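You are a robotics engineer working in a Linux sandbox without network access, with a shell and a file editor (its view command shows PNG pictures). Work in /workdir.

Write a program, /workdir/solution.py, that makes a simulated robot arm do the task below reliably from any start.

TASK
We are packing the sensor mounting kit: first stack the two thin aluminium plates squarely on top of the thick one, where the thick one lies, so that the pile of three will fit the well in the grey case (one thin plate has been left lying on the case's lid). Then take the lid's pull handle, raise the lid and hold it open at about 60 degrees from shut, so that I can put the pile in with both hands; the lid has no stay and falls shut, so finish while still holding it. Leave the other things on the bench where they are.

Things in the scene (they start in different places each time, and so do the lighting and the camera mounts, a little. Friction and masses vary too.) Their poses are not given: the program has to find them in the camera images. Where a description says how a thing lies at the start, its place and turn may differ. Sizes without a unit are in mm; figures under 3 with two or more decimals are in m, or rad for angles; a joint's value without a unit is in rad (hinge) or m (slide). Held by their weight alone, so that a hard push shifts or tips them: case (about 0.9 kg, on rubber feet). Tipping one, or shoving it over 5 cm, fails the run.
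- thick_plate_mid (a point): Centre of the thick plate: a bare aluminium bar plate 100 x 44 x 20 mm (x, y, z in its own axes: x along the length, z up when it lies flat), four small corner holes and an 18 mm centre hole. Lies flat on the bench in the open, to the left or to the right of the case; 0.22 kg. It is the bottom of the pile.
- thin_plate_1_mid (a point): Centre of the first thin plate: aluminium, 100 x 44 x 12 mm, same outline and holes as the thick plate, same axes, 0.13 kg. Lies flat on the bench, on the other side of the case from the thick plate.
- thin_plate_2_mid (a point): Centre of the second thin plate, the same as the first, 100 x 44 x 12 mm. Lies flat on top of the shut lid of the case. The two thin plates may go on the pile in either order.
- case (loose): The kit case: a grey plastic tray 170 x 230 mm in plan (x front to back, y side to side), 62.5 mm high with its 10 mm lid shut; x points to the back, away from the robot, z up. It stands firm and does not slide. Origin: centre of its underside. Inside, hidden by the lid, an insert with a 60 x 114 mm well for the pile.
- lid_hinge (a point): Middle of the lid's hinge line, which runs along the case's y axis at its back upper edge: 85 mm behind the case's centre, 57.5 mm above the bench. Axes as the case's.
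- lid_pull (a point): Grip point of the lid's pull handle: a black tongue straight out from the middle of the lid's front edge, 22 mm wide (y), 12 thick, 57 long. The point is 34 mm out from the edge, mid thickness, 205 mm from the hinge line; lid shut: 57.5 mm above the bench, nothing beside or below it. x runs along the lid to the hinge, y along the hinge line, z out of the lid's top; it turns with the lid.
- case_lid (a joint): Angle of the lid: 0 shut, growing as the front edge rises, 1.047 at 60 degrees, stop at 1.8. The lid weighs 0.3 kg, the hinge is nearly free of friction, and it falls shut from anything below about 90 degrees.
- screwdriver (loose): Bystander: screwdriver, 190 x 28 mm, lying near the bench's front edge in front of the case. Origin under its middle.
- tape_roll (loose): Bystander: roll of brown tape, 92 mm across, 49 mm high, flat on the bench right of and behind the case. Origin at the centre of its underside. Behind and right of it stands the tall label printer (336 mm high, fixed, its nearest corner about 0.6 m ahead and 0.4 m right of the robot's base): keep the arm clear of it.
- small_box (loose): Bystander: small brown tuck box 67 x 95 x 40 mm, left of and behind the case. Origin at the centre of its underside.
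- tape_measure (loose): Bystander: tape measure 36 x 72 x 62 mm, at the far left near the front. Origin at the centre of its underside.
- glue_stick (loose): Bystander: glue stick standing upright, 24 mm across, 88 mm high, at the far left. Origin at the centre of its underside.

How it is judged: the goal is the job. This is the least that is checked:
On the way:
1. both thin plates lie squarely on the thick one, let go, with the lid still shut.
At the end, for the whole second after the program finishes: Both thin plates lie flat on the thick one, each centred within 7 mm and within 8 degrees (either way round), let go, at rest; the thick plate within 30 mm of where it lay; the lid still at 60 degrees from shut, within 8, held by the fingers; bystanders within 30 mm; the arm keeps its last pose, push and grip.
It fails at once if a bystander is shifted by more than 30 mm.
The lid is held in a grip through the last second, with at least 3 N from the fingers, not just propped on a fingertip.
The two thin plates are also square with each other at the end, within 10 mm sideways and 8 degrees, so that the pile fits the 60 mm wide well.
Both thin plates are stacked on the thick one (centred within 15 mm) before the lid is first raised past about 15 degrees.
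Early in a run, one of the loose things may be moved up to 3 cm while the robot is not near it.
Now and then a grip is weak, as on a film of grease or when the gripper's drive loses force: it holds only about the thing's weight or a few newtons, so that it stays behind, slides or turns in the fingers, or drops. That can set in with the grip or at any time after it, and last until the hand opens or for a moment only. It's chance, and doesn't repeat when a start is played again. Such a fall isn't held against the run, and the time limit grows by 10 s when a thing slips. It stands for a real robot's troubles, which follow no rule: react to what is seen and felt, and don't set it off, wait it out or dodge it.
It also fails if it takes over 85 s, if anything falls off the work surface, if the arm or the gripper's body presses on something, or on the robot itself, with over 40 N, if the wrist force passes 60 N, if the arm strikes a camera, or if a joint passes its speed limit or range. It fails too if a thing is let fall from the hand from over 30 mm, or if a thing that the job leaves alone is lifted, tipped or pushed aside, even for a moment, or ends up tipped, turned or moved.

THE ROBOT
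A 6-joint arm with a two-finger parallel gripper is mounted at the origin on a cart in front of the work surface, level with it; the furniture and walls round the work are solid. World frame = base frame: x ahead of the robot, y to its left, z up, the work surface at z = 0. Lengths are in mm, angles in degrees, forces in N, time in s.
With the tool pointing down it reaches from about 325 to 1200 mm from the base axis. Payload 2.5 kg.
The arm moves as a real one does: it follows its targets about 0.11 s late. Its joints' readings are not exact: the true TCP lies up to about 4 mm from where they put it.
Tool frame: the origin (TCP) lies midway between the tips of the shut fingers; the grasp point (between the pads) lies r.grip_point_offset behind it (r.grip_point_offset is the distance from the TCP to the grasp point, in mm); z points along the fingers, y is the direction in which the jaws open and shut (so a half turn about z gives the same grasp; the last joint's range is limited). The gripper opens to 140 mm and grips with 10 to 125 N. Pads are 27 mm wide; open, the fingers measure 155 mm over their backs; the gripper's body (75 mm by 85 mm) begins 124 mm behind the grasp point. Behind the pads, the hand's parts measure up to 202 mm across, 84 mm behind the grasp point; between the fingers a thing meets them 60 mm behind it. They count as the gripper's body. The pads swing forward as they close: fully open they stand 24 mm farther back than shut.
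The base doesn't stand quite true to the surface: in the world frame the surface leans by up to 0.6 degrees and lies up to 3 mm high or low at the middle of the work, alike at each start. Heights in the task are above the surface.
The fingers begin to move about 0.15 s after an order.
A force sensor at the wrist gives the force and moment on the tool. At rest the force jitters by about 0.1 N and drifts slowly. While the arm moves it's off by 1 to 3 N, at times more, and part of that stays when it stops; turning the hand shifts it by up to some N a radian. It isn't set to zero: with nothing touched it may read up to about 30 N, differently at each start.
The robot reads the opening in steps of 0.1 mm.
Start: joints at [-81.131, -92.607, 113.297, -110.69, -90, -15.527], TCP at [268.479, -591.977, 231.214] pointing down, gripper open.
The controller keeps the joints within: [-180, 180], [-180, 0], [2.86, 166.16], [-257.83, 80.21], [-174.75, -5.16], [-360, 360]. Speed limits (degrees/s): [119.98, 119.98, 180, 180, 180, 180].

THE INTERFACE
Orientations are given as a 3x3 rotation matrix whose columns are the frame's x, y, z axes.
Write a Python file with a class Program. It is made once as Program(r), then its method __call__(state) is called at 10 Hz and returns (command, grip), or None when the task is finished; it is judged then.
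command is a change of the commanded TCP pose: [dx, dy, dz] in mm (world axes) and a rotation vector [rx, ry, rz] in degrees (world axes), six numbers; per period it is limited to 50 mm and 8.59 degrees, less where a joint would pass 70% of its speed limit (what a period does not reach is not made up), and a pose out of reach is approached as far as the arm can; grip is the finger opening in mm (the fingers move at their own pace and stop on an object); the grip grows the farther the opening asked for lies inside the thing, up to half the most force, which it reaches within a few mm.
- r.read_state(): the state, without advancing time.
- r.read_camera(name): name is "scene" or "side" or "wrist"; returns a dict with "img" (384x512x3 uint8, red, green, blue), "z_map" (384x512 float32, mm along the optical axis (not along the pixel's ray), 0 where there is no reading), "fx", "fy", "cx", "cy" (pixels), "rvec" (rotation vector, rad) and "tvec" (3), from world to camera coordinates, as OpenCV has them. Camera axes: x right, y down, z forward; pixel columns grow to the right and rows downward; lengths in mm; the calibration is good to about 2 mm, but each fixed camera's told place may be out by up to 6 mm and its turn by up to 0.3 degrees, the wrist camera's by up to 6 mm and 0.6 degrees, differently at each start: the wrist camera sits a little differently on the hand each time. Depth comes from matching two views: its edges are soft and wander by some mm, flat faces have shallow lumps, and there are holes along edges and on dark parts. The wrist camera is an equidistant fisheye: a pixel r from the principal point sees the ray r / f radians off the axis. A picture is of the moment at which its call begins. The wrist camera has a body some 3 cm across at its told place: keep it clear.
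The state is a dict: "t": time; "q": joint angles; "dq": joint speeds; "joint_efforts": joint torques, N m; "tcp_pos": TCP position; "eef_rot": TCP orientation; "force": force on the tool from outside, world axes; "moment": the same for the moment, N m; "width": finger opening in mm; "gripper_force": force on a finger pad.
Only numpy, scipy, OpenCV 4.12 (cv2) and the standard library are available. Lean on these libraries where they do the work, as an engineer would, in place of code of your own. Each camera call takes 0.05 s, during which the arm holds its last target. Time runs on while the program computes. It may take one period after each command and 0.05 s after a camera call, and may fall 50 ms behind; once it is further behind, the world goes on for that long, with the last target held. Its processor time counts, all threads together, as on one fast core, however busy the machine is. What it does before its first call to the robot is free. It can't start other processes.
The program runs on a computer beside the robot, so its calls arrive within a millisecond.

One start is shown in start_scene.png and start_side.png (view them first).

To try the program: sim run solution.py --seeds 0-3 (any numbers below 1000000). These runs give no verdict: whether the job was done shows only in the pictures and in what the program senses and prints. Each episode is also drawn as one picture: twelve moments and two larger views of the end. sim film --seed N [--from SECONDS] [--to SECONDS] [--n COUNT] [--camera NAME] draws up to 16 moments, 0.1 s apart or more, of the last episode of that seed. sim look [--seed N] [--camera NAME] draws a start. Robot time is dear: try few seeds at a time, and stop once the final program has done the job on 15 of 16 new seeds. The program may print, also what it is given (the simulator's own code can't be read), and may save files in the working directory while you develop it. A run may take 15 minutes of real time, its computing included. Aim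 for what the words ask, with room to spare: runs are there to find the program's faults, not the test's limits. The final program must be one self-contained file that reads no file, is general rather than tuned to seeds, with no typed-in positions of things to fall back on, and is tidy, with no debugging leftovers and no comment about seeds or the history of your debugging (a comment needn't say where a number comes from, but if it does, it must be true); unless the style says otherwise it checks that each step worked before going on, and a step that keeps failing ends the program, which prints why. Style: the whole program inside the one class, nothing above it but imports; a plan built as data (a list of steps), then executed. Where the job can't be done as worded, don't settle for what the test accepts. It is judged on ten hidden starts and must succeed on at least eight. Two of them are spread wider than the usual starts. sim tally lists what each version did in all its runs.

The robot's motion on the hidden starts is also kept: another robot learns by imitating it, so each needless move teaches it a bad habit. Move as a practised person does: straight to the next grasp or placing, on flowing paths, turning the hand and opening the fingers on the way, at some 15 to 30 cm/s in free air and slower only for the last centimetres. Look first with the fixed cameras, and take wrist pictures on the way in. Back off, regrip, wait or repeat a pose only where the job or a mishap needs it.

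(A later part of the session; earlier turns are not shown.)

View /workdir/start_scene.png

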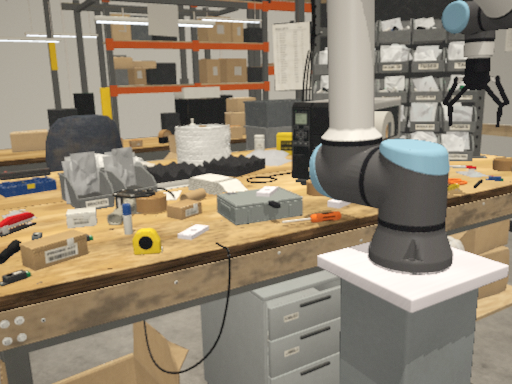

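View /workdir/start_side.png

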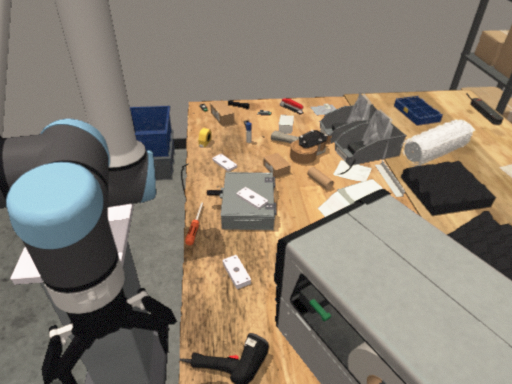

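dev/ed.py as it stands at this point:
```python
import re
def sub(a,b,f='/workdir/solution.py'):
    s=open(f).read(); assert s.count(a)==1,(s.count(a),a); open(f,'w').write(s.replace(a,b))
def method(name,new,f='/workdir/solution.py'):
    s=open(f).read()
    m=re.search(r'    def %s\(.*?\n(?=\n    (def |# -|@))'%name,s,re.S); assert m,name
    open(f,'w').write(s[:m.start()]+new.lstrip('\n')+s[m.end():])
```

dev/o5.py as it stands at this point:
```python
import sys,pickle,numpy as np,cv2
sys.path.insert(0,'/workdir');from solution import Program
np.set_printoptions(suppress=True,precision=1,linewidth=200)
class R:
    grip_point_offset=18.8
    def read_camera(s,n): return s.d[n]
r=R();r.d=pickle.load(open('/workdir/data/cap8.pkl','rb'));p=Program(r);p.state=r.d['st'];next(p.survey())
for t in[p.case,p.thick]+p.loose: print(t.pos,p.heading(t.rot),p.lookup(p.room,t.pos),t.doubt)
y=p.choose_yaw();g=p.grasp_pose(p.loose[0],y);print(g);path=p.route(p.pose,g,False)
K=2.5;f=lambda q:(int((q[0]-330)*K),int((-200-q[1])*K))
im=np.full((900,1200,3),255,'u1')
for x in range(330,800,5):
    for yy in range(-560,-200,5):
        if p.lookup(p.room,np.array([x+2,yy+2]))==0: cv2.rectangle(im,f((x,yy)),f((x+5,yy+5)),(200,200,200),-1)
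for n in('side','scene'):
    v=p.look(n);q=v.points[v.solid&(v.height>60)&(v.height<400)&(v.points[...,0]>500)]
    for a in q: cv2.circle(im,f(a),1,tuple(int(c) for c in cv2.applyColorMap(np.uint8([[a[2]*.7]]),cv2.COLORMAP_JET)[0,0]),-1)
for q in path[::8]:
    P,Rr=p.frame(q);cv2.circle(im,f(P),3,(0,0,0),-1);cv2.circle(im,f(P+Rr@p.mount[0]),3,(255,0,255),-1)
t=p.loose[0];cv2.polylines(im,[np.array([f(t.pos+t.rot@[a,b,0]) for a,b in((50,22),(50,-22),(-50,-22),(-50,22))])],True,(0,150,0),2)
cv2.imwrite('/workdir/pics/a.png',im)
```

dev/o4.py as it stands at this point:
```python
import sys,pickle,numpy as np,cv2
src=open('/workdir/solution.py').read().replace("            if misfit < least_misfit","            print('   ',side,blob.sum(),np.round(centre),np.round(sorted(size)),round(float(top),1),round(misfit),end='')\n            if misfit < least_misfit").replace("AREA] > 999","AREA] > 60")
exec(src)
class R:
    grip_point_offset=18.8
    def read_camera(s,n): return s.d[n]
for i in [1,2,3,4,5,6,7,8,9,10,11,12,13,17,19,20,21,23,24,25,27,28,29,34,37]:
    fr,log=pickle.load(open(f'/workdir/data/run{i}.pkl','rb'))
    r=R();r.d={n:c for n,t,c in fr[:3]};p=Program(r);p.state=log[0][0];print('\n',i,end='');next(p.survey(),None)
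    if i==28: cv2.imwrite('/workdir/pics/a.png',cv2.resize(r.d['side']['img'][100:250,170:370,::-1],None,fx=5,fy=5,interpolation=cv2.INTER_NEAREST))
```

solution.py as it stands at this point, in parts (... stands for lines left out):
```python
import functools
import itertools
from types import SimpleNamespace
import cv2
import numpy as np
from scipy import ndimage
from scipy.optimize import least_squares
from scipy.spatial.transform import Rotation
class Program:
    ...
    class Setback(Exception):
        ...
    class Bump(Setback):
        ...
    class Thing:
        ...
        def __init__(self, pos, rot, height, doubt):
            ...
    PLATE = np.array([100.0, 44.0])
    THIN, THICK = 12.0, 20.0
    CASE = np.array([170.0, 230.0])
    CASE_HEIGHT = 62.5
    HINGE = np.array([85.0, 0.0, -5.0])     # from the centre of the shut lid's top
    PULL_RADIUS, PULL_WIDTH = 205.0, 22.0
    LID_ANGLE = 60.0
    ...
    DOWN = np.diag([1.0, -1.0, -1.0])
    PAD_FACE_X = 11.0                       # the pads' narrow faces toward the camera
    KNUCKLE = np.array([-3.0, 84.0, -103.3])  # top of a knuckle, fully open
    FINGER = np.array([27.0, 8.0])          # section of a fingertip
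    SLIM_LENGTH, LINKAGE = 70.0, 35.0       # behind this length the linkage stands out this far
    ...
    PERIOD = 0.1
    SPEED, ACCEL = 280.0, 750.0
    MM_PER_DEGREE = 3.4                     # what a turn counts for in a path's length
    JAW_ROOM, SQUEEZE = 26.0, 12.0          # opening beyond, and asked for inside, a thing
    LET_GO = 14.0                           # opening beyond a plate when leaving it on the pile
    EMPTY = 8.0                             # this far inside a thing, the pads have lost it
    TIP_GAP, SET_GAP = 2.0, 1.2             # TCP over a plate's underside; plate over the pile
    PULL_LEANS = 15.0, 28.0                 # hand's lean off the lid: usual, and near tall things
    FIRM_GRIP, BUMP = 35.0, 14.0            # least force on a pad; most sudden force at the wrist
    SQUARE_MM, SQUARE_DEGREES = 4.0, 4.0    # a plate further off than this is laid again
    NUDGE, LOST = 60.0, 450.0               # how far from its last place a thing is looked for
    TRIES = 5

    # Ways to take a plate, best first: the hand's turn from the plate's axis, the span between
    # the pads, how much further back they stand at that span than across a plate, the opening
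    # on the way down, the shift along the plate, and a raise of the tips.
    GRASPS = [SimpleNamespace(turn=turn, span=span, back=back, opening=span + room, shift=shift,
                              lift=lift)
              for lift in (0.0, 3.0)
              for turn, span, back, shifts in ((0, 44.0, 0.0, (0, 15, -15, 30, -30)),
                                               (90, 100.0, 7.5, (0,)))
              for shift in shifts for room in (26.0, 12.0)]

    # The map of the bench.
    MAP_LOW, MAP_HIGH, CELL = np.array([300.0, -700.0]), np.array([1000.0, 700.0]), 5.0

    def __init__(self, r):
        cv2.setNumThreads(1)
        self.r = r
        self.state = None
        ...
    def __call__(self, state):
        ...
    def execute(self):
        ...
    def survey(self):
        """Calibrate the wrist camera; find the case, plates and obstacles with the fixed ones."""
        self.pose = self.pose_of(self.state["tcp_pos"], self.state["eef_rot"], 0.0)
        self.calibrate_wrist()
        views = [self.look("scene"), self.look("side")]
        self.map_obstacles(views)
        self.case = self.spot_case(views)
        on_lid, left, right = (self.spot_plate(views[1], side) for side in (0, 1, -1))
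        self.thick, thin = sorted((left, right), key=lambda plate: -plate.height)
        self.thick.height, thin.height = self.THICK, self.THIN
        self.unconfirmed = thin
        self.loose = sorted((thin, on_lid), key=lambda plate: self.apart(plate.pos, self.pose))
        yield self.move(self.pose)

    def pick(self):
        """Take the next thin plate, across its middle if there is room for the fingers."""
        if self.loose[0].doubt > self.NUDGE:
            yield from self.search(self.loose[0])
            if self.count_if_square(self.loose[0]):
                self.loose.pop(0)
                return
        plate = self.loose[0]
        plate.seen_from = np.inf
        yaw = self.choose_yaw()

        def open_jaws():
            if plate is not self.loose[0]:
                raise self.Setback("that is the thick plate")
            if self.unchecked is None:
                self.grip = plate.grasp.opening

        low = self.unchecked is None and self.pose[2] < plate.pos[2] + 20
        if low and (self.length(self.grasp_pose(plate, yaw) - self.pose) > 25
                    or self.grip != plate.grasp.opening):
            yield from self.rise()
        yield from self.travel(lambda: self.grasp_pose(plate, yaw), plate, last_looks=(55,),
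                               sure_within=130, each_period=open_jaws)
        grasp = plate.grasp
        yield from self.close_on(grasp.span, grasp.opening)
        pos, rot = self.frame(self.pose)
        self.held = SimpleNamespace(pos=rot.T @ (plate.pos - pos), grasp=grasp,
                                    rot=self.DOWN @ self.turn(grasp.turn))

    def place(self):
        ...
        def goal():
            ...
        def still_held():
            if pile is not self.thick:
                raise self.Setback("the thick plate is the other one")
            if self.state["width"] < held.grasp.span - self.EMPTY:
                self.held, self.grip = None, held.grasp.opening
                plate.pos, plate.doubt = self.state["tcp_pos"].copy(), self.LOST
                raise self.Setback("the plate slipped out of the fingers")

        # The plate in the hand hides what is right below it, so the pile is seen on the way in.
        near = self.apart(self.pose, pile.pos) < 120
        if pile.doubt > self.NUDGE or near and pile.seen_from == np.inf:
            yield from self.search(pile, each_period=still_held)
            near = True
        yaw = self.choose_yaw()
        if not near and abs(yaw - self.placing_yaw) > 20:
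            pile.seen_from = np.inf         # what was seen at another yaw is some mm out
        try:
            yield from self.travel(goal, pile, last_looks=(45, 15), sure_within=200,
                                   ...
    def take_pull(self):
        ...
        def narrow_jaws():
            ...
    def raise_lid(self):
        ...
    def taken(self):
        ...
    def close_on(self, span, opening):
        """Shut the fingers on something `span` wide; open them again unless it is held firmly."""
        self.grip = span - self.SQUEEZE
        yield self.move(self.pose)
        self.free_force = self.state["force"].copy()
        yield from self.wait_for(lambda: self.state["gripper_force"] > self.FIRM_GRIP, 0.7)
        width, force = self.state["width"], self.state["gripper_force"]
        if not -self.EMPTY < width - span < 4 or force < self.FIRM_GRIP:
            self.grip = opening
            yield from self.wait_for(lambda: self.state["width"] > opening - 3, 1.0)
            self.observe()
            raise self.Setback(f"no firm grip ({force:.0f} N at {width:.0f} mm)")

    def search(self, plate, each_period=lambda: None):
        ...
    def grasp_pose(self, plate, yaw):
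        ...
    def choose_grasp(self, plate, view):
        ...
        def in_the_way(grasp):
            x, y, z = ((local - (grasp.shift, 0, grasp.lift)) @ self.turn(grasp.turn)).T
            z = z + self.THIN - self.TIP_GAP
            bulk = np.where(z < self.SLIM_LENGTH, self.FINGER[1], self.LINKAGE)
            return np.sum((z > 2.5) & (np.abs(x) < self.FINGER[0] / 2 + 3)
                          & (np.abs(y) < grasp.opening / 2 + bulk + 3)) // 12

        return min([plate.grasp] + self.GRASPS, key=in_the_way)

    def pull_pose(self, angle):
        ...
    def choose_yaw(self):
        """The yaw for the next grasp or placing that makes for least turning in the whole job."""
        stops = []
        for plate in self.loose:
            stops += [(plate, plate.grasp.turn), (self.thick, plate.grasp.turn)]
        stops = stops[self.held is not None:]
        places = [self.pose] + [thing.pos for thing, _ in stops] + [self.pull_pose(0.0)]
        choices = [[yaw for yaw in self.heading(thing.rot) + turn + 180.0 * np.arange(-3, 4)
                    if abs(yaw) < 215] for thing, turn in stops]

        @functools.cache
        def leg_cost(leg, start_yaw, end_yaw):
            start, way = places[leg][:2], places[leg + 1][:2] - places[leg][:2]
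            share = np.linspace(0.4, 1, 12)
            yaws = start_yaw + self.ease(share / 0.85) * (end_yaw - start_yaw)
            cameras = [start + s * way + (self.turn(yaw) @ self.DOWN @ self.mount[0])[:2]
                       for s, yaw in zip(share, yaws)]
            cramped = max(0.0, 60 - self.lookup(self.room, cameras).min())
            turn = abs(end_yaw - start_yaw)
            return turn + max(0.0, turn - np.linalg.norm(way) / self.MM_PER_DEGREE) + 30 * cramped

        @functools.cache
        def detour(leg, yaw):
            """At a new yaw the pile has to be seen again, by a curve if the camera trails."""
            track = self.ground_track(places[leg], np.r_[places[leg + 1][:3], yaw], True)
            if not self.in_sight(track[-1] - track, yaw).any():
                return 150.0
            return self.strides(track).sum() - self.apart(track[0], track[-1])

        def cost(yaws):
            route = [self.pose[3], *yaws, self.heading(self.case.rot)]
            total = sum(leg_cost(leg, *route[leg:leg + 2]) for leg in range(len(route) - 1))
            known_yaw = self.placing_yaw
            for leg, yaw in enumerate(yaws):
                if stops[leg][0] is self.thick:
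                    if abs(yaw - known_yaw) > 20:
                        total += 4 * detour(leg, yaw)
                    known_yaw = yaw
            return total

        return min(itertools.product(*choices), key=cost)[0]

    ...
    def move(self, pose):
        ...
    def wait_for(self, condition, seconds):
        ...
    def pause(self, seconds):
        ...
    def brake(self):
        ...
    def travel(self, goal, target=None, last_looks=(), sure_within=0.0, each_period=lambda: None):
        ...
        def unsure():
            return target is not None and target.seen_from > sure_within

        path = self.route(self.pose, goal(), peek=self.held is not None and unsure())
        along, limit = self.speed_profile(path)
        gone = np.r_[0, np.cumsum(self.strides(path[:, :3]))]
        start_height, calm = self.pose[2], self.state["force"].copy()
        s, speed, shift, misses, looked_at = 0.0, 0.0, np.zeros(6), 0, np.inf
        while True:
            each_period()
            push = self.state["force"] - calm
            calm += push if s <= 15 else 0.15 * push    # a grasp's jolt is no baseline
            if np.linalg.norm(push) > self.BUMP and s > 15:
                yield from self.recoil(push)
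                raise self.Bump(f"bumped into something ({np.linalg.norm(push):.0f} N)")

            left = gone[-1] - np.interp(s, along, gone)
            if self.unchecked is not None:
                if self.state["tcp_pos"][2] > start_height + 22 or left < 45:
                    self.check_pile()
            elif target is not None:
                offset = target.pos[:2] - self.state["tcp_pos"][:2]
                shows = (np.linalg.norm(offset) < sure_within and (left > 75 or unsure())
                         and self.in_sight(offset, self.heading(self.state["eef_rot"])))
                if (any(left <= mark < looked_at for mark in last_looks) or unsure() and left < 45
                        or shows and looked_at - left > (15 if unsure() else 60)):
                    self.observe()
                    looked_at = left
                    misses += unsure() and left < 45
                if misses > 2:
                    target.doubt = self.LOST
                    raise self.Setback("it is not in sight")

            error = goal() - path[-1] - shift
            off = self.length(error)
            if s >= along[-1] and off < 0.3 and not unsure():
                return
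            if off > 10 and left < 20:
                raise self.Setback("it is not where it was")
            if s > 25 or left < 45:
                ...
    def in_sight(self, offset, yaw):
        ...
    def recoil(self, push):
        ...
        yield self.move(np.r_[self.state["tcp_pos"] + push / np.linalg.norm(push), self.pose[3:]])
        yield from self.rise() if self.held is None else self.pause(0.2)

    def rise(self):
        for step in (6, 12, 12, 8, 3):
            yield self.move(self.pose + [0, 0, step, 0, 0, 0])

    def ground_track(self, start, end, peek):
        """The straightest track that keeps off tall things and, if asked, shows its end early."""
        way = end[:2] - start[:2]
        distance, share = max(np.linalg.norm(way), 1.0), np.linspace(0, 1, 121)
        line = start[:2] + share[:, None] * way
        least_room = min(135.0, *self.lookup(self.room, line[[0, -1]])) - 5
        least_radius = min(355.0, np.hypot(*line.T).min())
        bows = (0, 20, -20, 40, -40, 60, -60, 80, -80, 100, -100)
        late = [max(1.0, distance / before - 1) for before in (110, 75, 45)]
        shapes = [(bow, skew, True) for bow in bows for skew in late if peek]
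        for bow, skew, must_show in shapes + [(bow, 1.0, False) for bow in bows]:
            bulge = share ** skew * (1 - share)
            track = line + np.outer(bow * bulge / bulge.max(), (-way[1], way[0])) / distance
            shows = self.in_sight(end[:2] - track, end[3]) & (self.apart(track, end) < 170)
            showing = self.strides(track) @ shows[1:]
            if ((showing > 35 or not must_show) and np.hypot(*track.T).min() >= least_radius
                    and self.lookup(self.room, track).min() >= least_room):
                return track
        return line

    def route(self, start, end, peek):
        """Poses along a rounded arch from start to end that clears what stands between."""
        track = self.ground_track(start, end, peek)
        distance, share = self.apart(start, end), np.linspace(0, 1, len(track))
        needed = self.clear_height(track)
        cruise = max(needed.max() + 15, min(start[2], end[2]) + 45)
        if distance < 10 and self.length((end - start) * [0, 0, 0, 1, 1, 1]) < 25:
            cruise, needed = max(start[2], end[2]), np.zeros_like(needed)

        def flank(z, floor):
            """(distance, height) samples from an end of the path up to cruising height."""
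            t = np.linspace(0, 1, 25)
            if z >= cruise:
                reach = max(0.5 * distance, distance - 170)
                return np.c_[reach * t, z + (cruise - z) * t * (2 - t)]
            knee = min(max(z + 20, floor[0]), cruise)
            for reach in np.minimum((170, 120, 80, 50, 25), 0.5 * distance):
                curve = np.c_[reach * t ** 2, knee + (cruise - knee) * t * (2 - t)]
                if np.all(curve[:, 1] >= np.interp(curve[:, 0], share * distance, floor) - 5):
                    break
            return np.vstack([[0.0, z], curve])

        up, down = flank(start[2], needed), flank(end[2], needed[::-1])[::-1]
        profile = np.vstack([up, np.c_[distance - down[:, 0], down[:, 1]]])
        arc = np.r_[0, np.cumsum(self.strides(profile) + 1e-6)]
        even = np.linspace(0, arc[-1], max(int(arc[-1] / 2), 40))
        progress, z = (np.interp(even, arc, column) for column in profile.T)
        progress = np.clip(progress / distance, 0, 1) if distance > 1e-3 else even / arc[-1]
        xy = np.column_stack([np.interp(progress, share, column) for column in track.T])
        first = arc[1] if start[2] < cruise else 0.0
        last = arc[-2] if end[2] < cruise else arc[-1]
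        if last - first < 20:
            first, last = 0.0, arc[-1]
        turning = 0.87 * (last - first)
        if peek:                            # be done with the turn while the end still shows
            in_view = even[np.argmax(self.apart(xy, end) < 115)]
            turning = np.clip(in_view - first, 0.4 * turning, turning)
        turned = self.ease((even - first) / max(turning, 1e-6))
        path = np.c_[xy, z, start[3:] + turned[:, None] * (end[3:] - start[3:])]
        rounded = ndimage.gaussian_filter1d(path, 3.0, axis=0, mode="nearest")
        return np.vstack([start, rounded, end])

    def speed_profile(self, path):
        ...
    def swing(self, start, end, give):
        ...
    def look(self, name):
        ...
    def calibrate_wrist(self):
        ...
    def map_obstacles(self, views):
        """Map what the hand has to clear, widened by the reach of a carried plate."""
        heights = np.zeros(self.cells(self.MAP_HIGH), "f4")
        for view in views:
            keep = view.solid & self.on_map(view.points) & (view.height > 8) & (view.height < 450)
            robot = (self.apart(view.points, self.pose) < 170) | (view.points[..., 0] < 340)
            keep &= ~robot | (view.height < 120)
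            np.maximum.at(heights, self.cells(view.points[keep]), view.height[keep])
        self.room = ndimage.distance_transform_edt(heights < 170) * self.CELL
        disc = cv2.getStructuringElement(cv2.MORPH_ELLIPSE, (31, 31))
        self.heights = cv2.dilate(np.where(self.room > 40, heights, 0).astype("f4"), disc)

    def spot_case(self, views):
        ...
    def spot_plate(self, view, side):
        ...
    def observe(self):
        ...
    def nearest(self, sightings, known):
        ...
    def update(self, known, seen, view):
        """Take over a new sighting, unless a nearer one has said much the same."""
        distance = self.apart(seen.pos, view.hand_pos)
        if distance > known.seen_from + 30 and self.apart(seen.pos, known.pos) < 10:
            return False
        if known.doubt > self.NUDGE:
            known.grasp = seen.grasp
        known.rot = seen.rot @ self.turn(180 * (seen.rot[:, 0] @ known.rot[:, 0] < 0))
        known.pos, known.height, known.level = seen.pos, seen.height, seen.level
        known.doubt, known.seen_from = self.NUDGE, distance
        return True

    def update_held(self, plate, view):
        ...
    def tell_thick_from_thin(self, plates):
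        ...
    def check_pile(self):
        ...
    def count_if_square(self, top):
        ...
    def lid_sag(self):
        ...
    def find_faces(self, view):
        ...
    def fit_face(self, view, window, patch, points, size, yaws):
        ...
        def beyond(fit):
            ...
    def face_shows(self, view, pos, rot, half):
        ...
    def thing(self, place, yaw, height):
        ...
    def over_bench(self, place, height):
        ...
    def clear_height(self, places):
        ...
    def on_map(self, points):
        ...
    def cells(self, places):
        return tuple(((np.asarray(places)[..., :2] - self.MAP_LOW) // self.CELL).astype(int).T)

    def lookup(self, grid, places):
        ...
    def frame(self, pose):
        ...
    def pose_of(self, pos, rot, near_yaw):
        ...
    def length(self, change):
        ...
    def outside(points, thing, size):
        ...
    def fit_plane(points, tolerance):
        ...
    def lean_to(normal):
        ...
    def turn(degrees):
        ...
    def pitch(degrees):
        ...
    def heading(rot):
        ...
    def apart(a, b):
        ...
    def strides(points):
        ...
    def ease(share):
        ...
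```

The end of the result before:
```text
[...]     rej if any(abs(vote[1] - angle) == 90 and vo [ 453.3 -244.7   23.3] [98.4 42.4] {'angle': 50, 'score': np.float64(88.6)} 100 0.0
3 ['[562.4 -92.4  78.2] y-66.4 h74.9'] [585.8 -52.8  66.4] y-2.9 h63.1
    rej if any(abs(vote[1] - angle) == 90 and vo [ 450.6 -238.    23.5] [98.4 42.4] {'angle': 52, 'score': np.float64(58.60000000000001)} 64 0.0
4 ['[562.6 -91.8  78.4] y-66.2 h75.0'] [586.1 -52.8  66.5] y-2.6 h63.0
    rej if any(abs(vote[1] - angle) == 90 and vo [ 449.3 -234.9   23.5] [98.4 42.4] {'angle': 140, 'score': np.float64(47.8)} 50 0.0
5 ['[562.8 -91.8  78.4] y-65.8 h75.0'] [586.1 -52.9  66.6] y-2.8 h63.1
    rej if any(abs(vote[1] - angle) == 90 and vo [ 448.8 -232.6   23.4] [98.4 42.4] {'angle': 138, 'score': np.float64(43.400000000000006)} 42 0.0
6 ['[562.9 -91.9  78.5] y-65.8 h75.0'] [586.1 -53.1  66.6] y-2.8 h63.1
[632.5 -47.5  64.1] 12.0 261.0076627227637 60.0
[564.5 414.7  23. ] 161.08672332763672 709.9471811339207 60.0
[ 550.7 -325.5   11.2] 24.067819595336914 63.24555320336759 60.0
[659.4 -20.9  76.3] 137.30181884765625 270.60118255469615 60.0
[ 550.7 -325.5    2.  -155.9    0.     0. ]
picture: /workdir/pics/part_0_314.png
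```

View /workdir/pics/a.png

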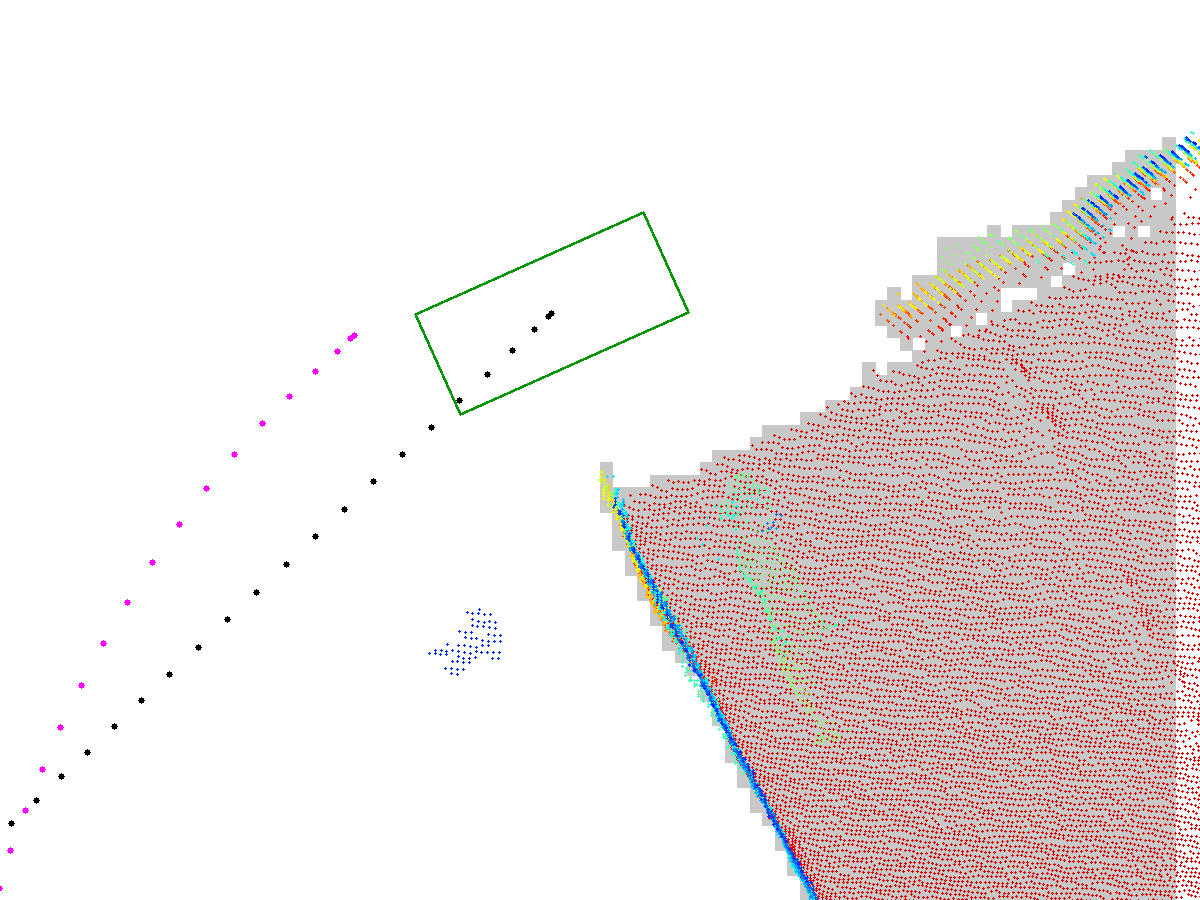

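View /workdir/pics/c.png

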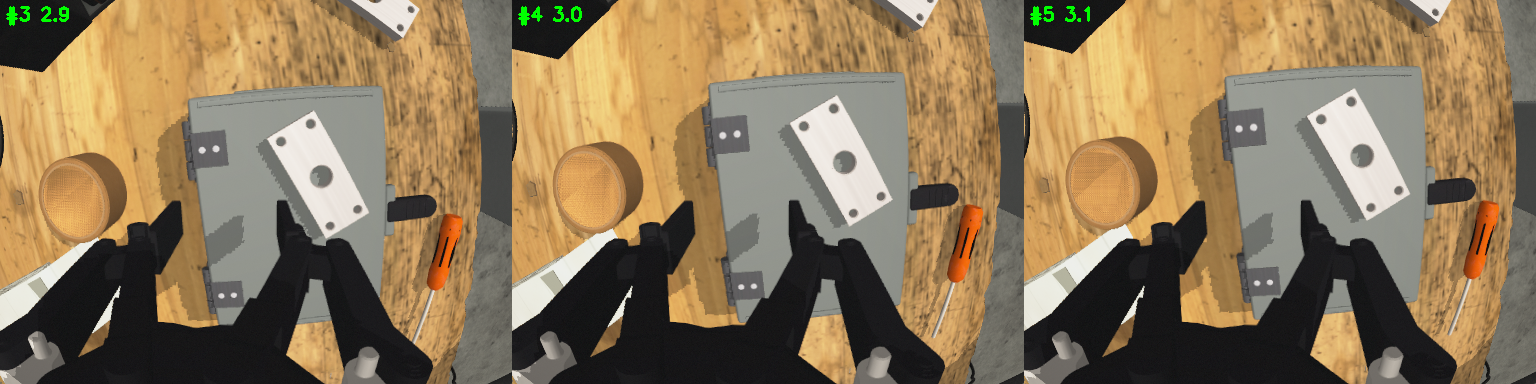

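```bash
cd /workdir; cp solution.py dev/v15of16.py; cat > dev/e13.py <<'E'
from ed import *
s=open('/workdir/solution.py').read()
a=s.index("    # Ways to take a plate");b=s.index("    # The map of the bench.")
s=s[:a]+'''    # Ways to take a plate, best first: the hand's turn from the plate's axis, the span between
    # the pads, how much further back they stand at that span than across a plate, the hand's
    # lean toward its camera, a raise of the tips, the shift along the plate, and the opening.
    GRASPS = [SimpleNamespace(turn=turn, span=span, back=back, lean=lean, lift=lift, shift=shift,
                              opening=span + room)
              for lean, lift in ((0.0, 0.0), (15.0, 2.5), (0.0, 3.0))
              for turn, span, back, shifts in ((0, 44.0, 0.0, (0, 15, -15, 30, -30)),
                                               (90, 100.0, 7.5, (0,)))
              for shift in shifts for room in (26.0, 12.0)]

'''+s[b:]
open('/workdir/solution.py','w').write(s)
sub("    TRIES = 5\n","    CLEARANCE, FREE_ROOM = 25.0, 120.0      # from tall things: to the hand; to its axis for a turn\n    TRIES = 5\n")
method('grasp_pose','''
    def grasp_frame(self, plate, grasp, half_turn):
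        """Position and orientation of the hand for a grasp of a plate."""
        depth = self.THIN - self.TIP_GAP - grasp.lift + grasp.back
        pos = self.over_bench(plate.pos, plate.height) + plate.rot @ [grasp.shift, 0.0, -depth]
        rot = plate.rot @ self.turn(grasp.turn + half_turn) @ self.pitch(grasp.lean) @ self.DOWN
        return pos, rot

    def grasp_pose(self, plate, grasp, yaw):
        """The same as a pose, the way round that is nearer to `yaw`."""
        options = (self.pose_of(*self.grasp_frame(plate, grasp, half), yaw) for half in (0, 180))
        return min(options, key=lambda pose: abs(pose[3] - yaw))

    def clearance(self, places, rot, opening):
        """The gap between tall things and the hand, taken as a set of balls, at these places."""
        balls = [(0, 0, -150, 48), (0, 0, -240, 48), (0, 0, -320, 52), (*self.mount[0], 18)]
        for side in (1, -1):
            balls += [(0, side * opening / 2, 0, 15), (0, side * (opening / 2 + 20), -90, 16),
                      (0, side * 48, -160, 22)]
        balls = np.array(balls)
        centres = np.asarray(places)[..., None, :2] + (balls[:, :3] @ rot.T)[:, :2]
        return (self.lookup(self.room, centres) - balls[:, 3]).min(axis=-1)

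    def cramping(self, plate, grasp):
        """By how many cells a grasp falls short of clearance, at the plate and at the pile."""
        gaps = [max(self.clearance(*self.grasp_frame(thing, grasp, half), grasp.opening)
                    for half in (0, 180))
                for thing in (plate, self.thick) if self.lookup(self.room, thing.pos) < 200]
        return sum(max(0.0, self.CLEARANCE - gap) for gap in gaps) // self.CELL
''')
sub('''            return np.sum((z > 2.5) & (np.abs(x) < self.FINGER[0] / 2 + 3)
                          & (np.abs(y) < grasp.opening / 2 + bulk + 3)) // 12

        return min([plate.grasp] + self.GRASPS, key=in_the_way)
''','''            breadth = self.FINGER[0] / 2 + z * np.tan(np.radians(grasp.lean))
            return np.sum((z > 2.5) & (np.abs(x) < breadth + 3)
                          & (np.abs(y) < grasp.opening / 2 + bulk + 3)) // 12

        def hindrance(grasp):
            return in_the_way(grasp) + max(0, self.cramping(plate, grasp) - 1)

        if hindrance(plate.grasp) == 0:
            return plate.grasp
        return min([plate.grasp] + self.GRASPS, key=hindrance)
''')
sub('''        yield self.move(self.pose)

    def pick''','''        for plate in self.loose:
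            if self.cramping(plate, plate.grasp):
                plate.grasp = min((grasp for grasp in self.GRASPS if grasp.shift == 0),
                                  key=functools.partial(self.cramping, plate))
        yield self.move(self.pose)

    def pick''')
sub('''        low = self.unchecked is None and self.pose[2] < plate.pos[2] + 20
        if low and (self.length(self.grasp_pose(plate, yaw) - self.pose) > 25
                    or self.grip != plate.grasp.opening):
            yield from self.rise()
        yield from self.travel(lambda: self.grasp_pose(plate, yaw), plate, last_looks=(55,),
                               sure_within=130, each_period=open_jaws)
        grasp = plate.grasp
''','''        low = self.unchecked is None and self.pose[2] < plate.pos[2] + 20
        if low and (self.length(goal() - self.pose) > 25 or self.grip != plate.grasp.opening):
            yield from self.rise()
        yield from self.travel(goal, plate, last_looks=(55,), sure_within=130,
                               each_period=open_jaws)
        grasp = plate.grasp
''')
sub('''        yaw = self.choose_yaw()

        def open_jaws():
            if plate is not self.loose[0]:
                raise self.Setback("that is the thick plate")
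''','''        yaw, planned = self.choose_yaw(), plate.grasp

        def goal():
            if plate is not self.loose[0]:
                raise self.Setback("that is the thick plate")
            if (plate.grasp.turn, plate.grasp.lean) != (planned.turn, planned.lean):
                raise self.Setback("it has to be taken another way")
            return self.grasp_pose(plate, plate.grasp, yaw)

        def open_jaws():
''')
sub('''SimpleNamespace(pos=rot.T @ (plate.pos - pos), grasp=grasp,
                                    rot=self.DOWN @ self.turn(grasp.turn))''','''SimpleNamespace(pos=rot.T @ (plate.pos - pos), grasp=grasp,
                                    rot=rot.T @ plate.rot)''')
s=open('/workdir/solution.py').read()
a=s.index("        stops = []\n");b=s.index("        def cost(yaws):")
s=s[:a]+'''        stops = [(thing, plate.grasp) for plate in self.loose for thing in (plate, self.thick)]
        stops = stops[self.held is not None:]
        places = [self.pose] + [thing.pos for thing, _ in stops] + [self.pull_pose(0.0)]
        choices = [[yaw for yaw in self.heading(thing.rot) + grasp.turn + 180.0 * np.arange(-3, 4)
                    if abs(yaw) < 215] for thing, grasp in stops]

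        @functools.cache
        def leg_cost(leg, start_yaw, end_yaw):
            distance, turn = self.apart(places[leg], places[leg + 1]), abs(end_yaw - start_yaw)
            cost = turn + max(0.0, turn - distance / self.MM_PER_DEGREE)
            if leg < len(stops):
                # On a short leg the hand turns more or less where it ends up.
                grasp = stops[leg][1]
                yaws = np.linspace(end_yaw, start_yaw, 6 if distance < 120 else 1)
                gap = min(self.clearance(places[leg + 1],
                                         self.turn(yaw) @ self.pitch(grasp.lean) @ self.DOWN,
                                         grasp.opening) for yaw in yaws)
                cost += 8 * max(0.0, 45 - gap) + 60 * max(0.0, self.CLEARANCE - gap)
            return cost

        @functools.cache
        def detour(leg, yaw):
            """At a new yaw the pile has to be seen again, by a curve if the camera trails."""
            ends = (np.r_[place[:3], yaw, 0, 0] for place in places[leg:leg + 2])
            track = self.ground_track(*ends, peek=True)
            if not self.in_sight(track[-1] - track, yaw).any():
                return 150.0
            return self.strides(track).sum() - self.apart(track[0], track[-1])

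'''+s[b:]
open('/workdir/solution.py','w').write(s)
method('ground_track','''
    def ground_track(self, start, end, peek):
        """The straightest track that keeps off tall things and, if asked, shows its end early."""
        way = end[:2] - start[:2]
        distance, share = max(np.linalg.norm(way), 1.0), np.linspace(0, 1, 121)
        line = start[:2] + share[:, None] * way
        least_radius = min(355.0, np.hypot(*line.T).min())
        end_rooms = self.lookup(self.room, line[[0, -1]])

        def intrusion(track):
            """How far a track strays toward tall things; from near one it must head away."""
            wanted = np.minimum(end_rooms[0] + 0.5 * self.apart(track, start),
                                end_rooms[1] + 0.5 * self.apart(track, end))
            return (np.minimum(wanted, self.FREE_ROOM + 15) - self.lookup(self.room, track)).max()

        bows = (0, 20, -20, 40, -40, 60, -60, 80, -80, 100, -100, 130, -130)
        late = [(max(1.0, distance / before - 1), 1.0) for before in (110, 75, 45)]
        anywhere = [(1.0, 1.0), late[0], late[0][::-1], late[1], late[1][::-1]]
        shapes = [(bow, skew, True) for bow in bows[:-2] for skew in late if peek]
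        shapes += [(bow, skew, False) for bow in bows for skew in anywhere]
        best = line
        for bow, skew, must_show in shapes:
            bulge = share ** skew[0] * (1 - share) ** skew[1]
            track = line + np.outer(bow * bulge / bulge.max(), (-way[1], way[0])) / distance
            shows = self.in_sight(end[:2] - track, end[3]) & (self.apart(track, end) < 170)
            showing = self.strides(track) @ shows[1:]
            if np.hypot(*track.T).min() < least_radius or must_show and showing < 35:
                continue
            if intrusion(track) < 7:
                return track
            best = min(best, track, key=intrusion)
        return best
''')
s=open('/workdir/solution.py').read()
a=s.index("        if last - first < 20:");b=s.index("        path = np.c_[xy, z,")
s=s[:a]+'''        if last - first < 20:
            first, last = 0.0, arc[-1]
        done = first + 0.87 * (last - first)
        if peek:                            # be done with the turn while the end still shows
            in_view = even[np.argmax(self.apart(xy, end) < 115)]
            done = np.clip(in_view, first + 0.4 * (done - first), done)
        free = even[self.lookup(self.room, xy) > self.FREE_ROOM]
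        if len(free) > 10:                  # turn only where there is room for it
            first = max(first, free[0])
            done = min(max(done, first + 40), free[-1])
        turned = self.ease((even - first) / max(done - first, 1e-6))
'''+s[b:]
open('/workdir/solution.py','w').write(s)
sub('''            error = goal() - path[-1] - shift
''','''            end = goal()
            if self.clearance(*self.frame(end), self.grip if self.held is not None else 0.0) < 4:
                raise self.Setback("the hand would come too near to something tall")
            error = end - path[-1] - shift
'''.replace("self.grip if self.held is not None else 0.0","min(self.grip, self.state['width'])").replace("'",'"'))
sub('''        self.room = ndimage.distance_transform_edt(heights < 170) * self.CELL
''','''        # The cameras see only parts of a tall thing's sides: take its convex outline.
        tall = (heights > 170).astype("u1")
        joined = cv2.morphologyEx(tall, cv2.MORPH_CLOSE, np.ones((7, 7), "u1"))
        for outline in cv2.findContours(joined, cv2.RETR_EXTERNAL, cv2.CHAIN_APPROX_SIMPLE)[0]:
            cv2.fillConvexPoly(tall, cv2.convexHull(outline), 1)
        self.room = ndimage.distance_transform_edt(tall == 0) * self.CELL
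''')
sub('''        return tuple(((np.asarray(places)[..., :2] - self.MAP_LOW) // self.CELL).astype(int).T)''','''        index = ((np.asarray(places)[..., :2] - self.MAP_LOW) // self.CELL).astype(int)
        return index[..., 0], index[..., 1]''')
sub('''        if known.doubt > self.NUDGE:
            known.grasp = seen.grasp
''','''        if known.doubt > self.NUDGE:
            known.grasp = self.GRASPS[0]
''')
E
cd dev; python3 e13.py; cd ..; awk 'length>100' solution.py; sed -i 's/g=p.grasp_pose(p.loose\[0\],y);print(g)/g=p.grasp_pose(p.loose[0],p.loose[0].grasp,y);print(g,p.loose[0].grasp)/; s/^K=2.5/print([round(float(p.clearance(*p.frame(q),p.loose[0].grasp.opening))) for q in path[::6]])\nK=2.5/' dev/o5.py; python3 dev/o5.py; sed -i 's/for i in \[1,2.*/for i in [38]:/; s/if i==28/if i==38/; s/100:250,170:370/160:310,170:370/; s#pics/a.png#pics/b.png#' dev/o4.py; python3 dev/o4.py
```

View /workdir/pics/a.png

View /workdir/pics/b.png

```text
[632.5 -47.5  64.1] 12.0 257.14781741247583 60.0
[564.5 414.7  23. ] 161.08672332763672 708.3784299369936 60.0
[ 550.7 -325.5   11.2] 24.067819595336914 60.20797289396148 60.0
[659.4 -20.9  76.3] 137.30181884765625 268.3281572999748 60.0
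[ 550.7 -325.5   -3.   114.1  -13.7   -6.1] namespace(turn=90, span=100.0, back=7.5, lean=15.0, lift=2.5, shift=0, opening=126.0)
[257, 250, 243, 234, 230, 223, 219, 213, 213, 211, 217, 203, 186, 170, 157, 143, 133, 132, 137, 127, 107, 92, 84, 79, 70, 71, 72, 66, 68, 63, 63, 60, 59, 57, 53, 52, 43, 38, 39, 39, 39, 39]

 38    0 298 [541. -49.] [ 48. 196.] 72.9 101    0 151 [659. -58.] [ 25. 106.] 61.9 25    1 76 [555. 329.] [27. 98.] 12.0 19    -1 406 [ 467. -263.] [44. 98.] 18.9 2    -1 94 [ 617. -484.] [  6. 170.] 25.9 108
```

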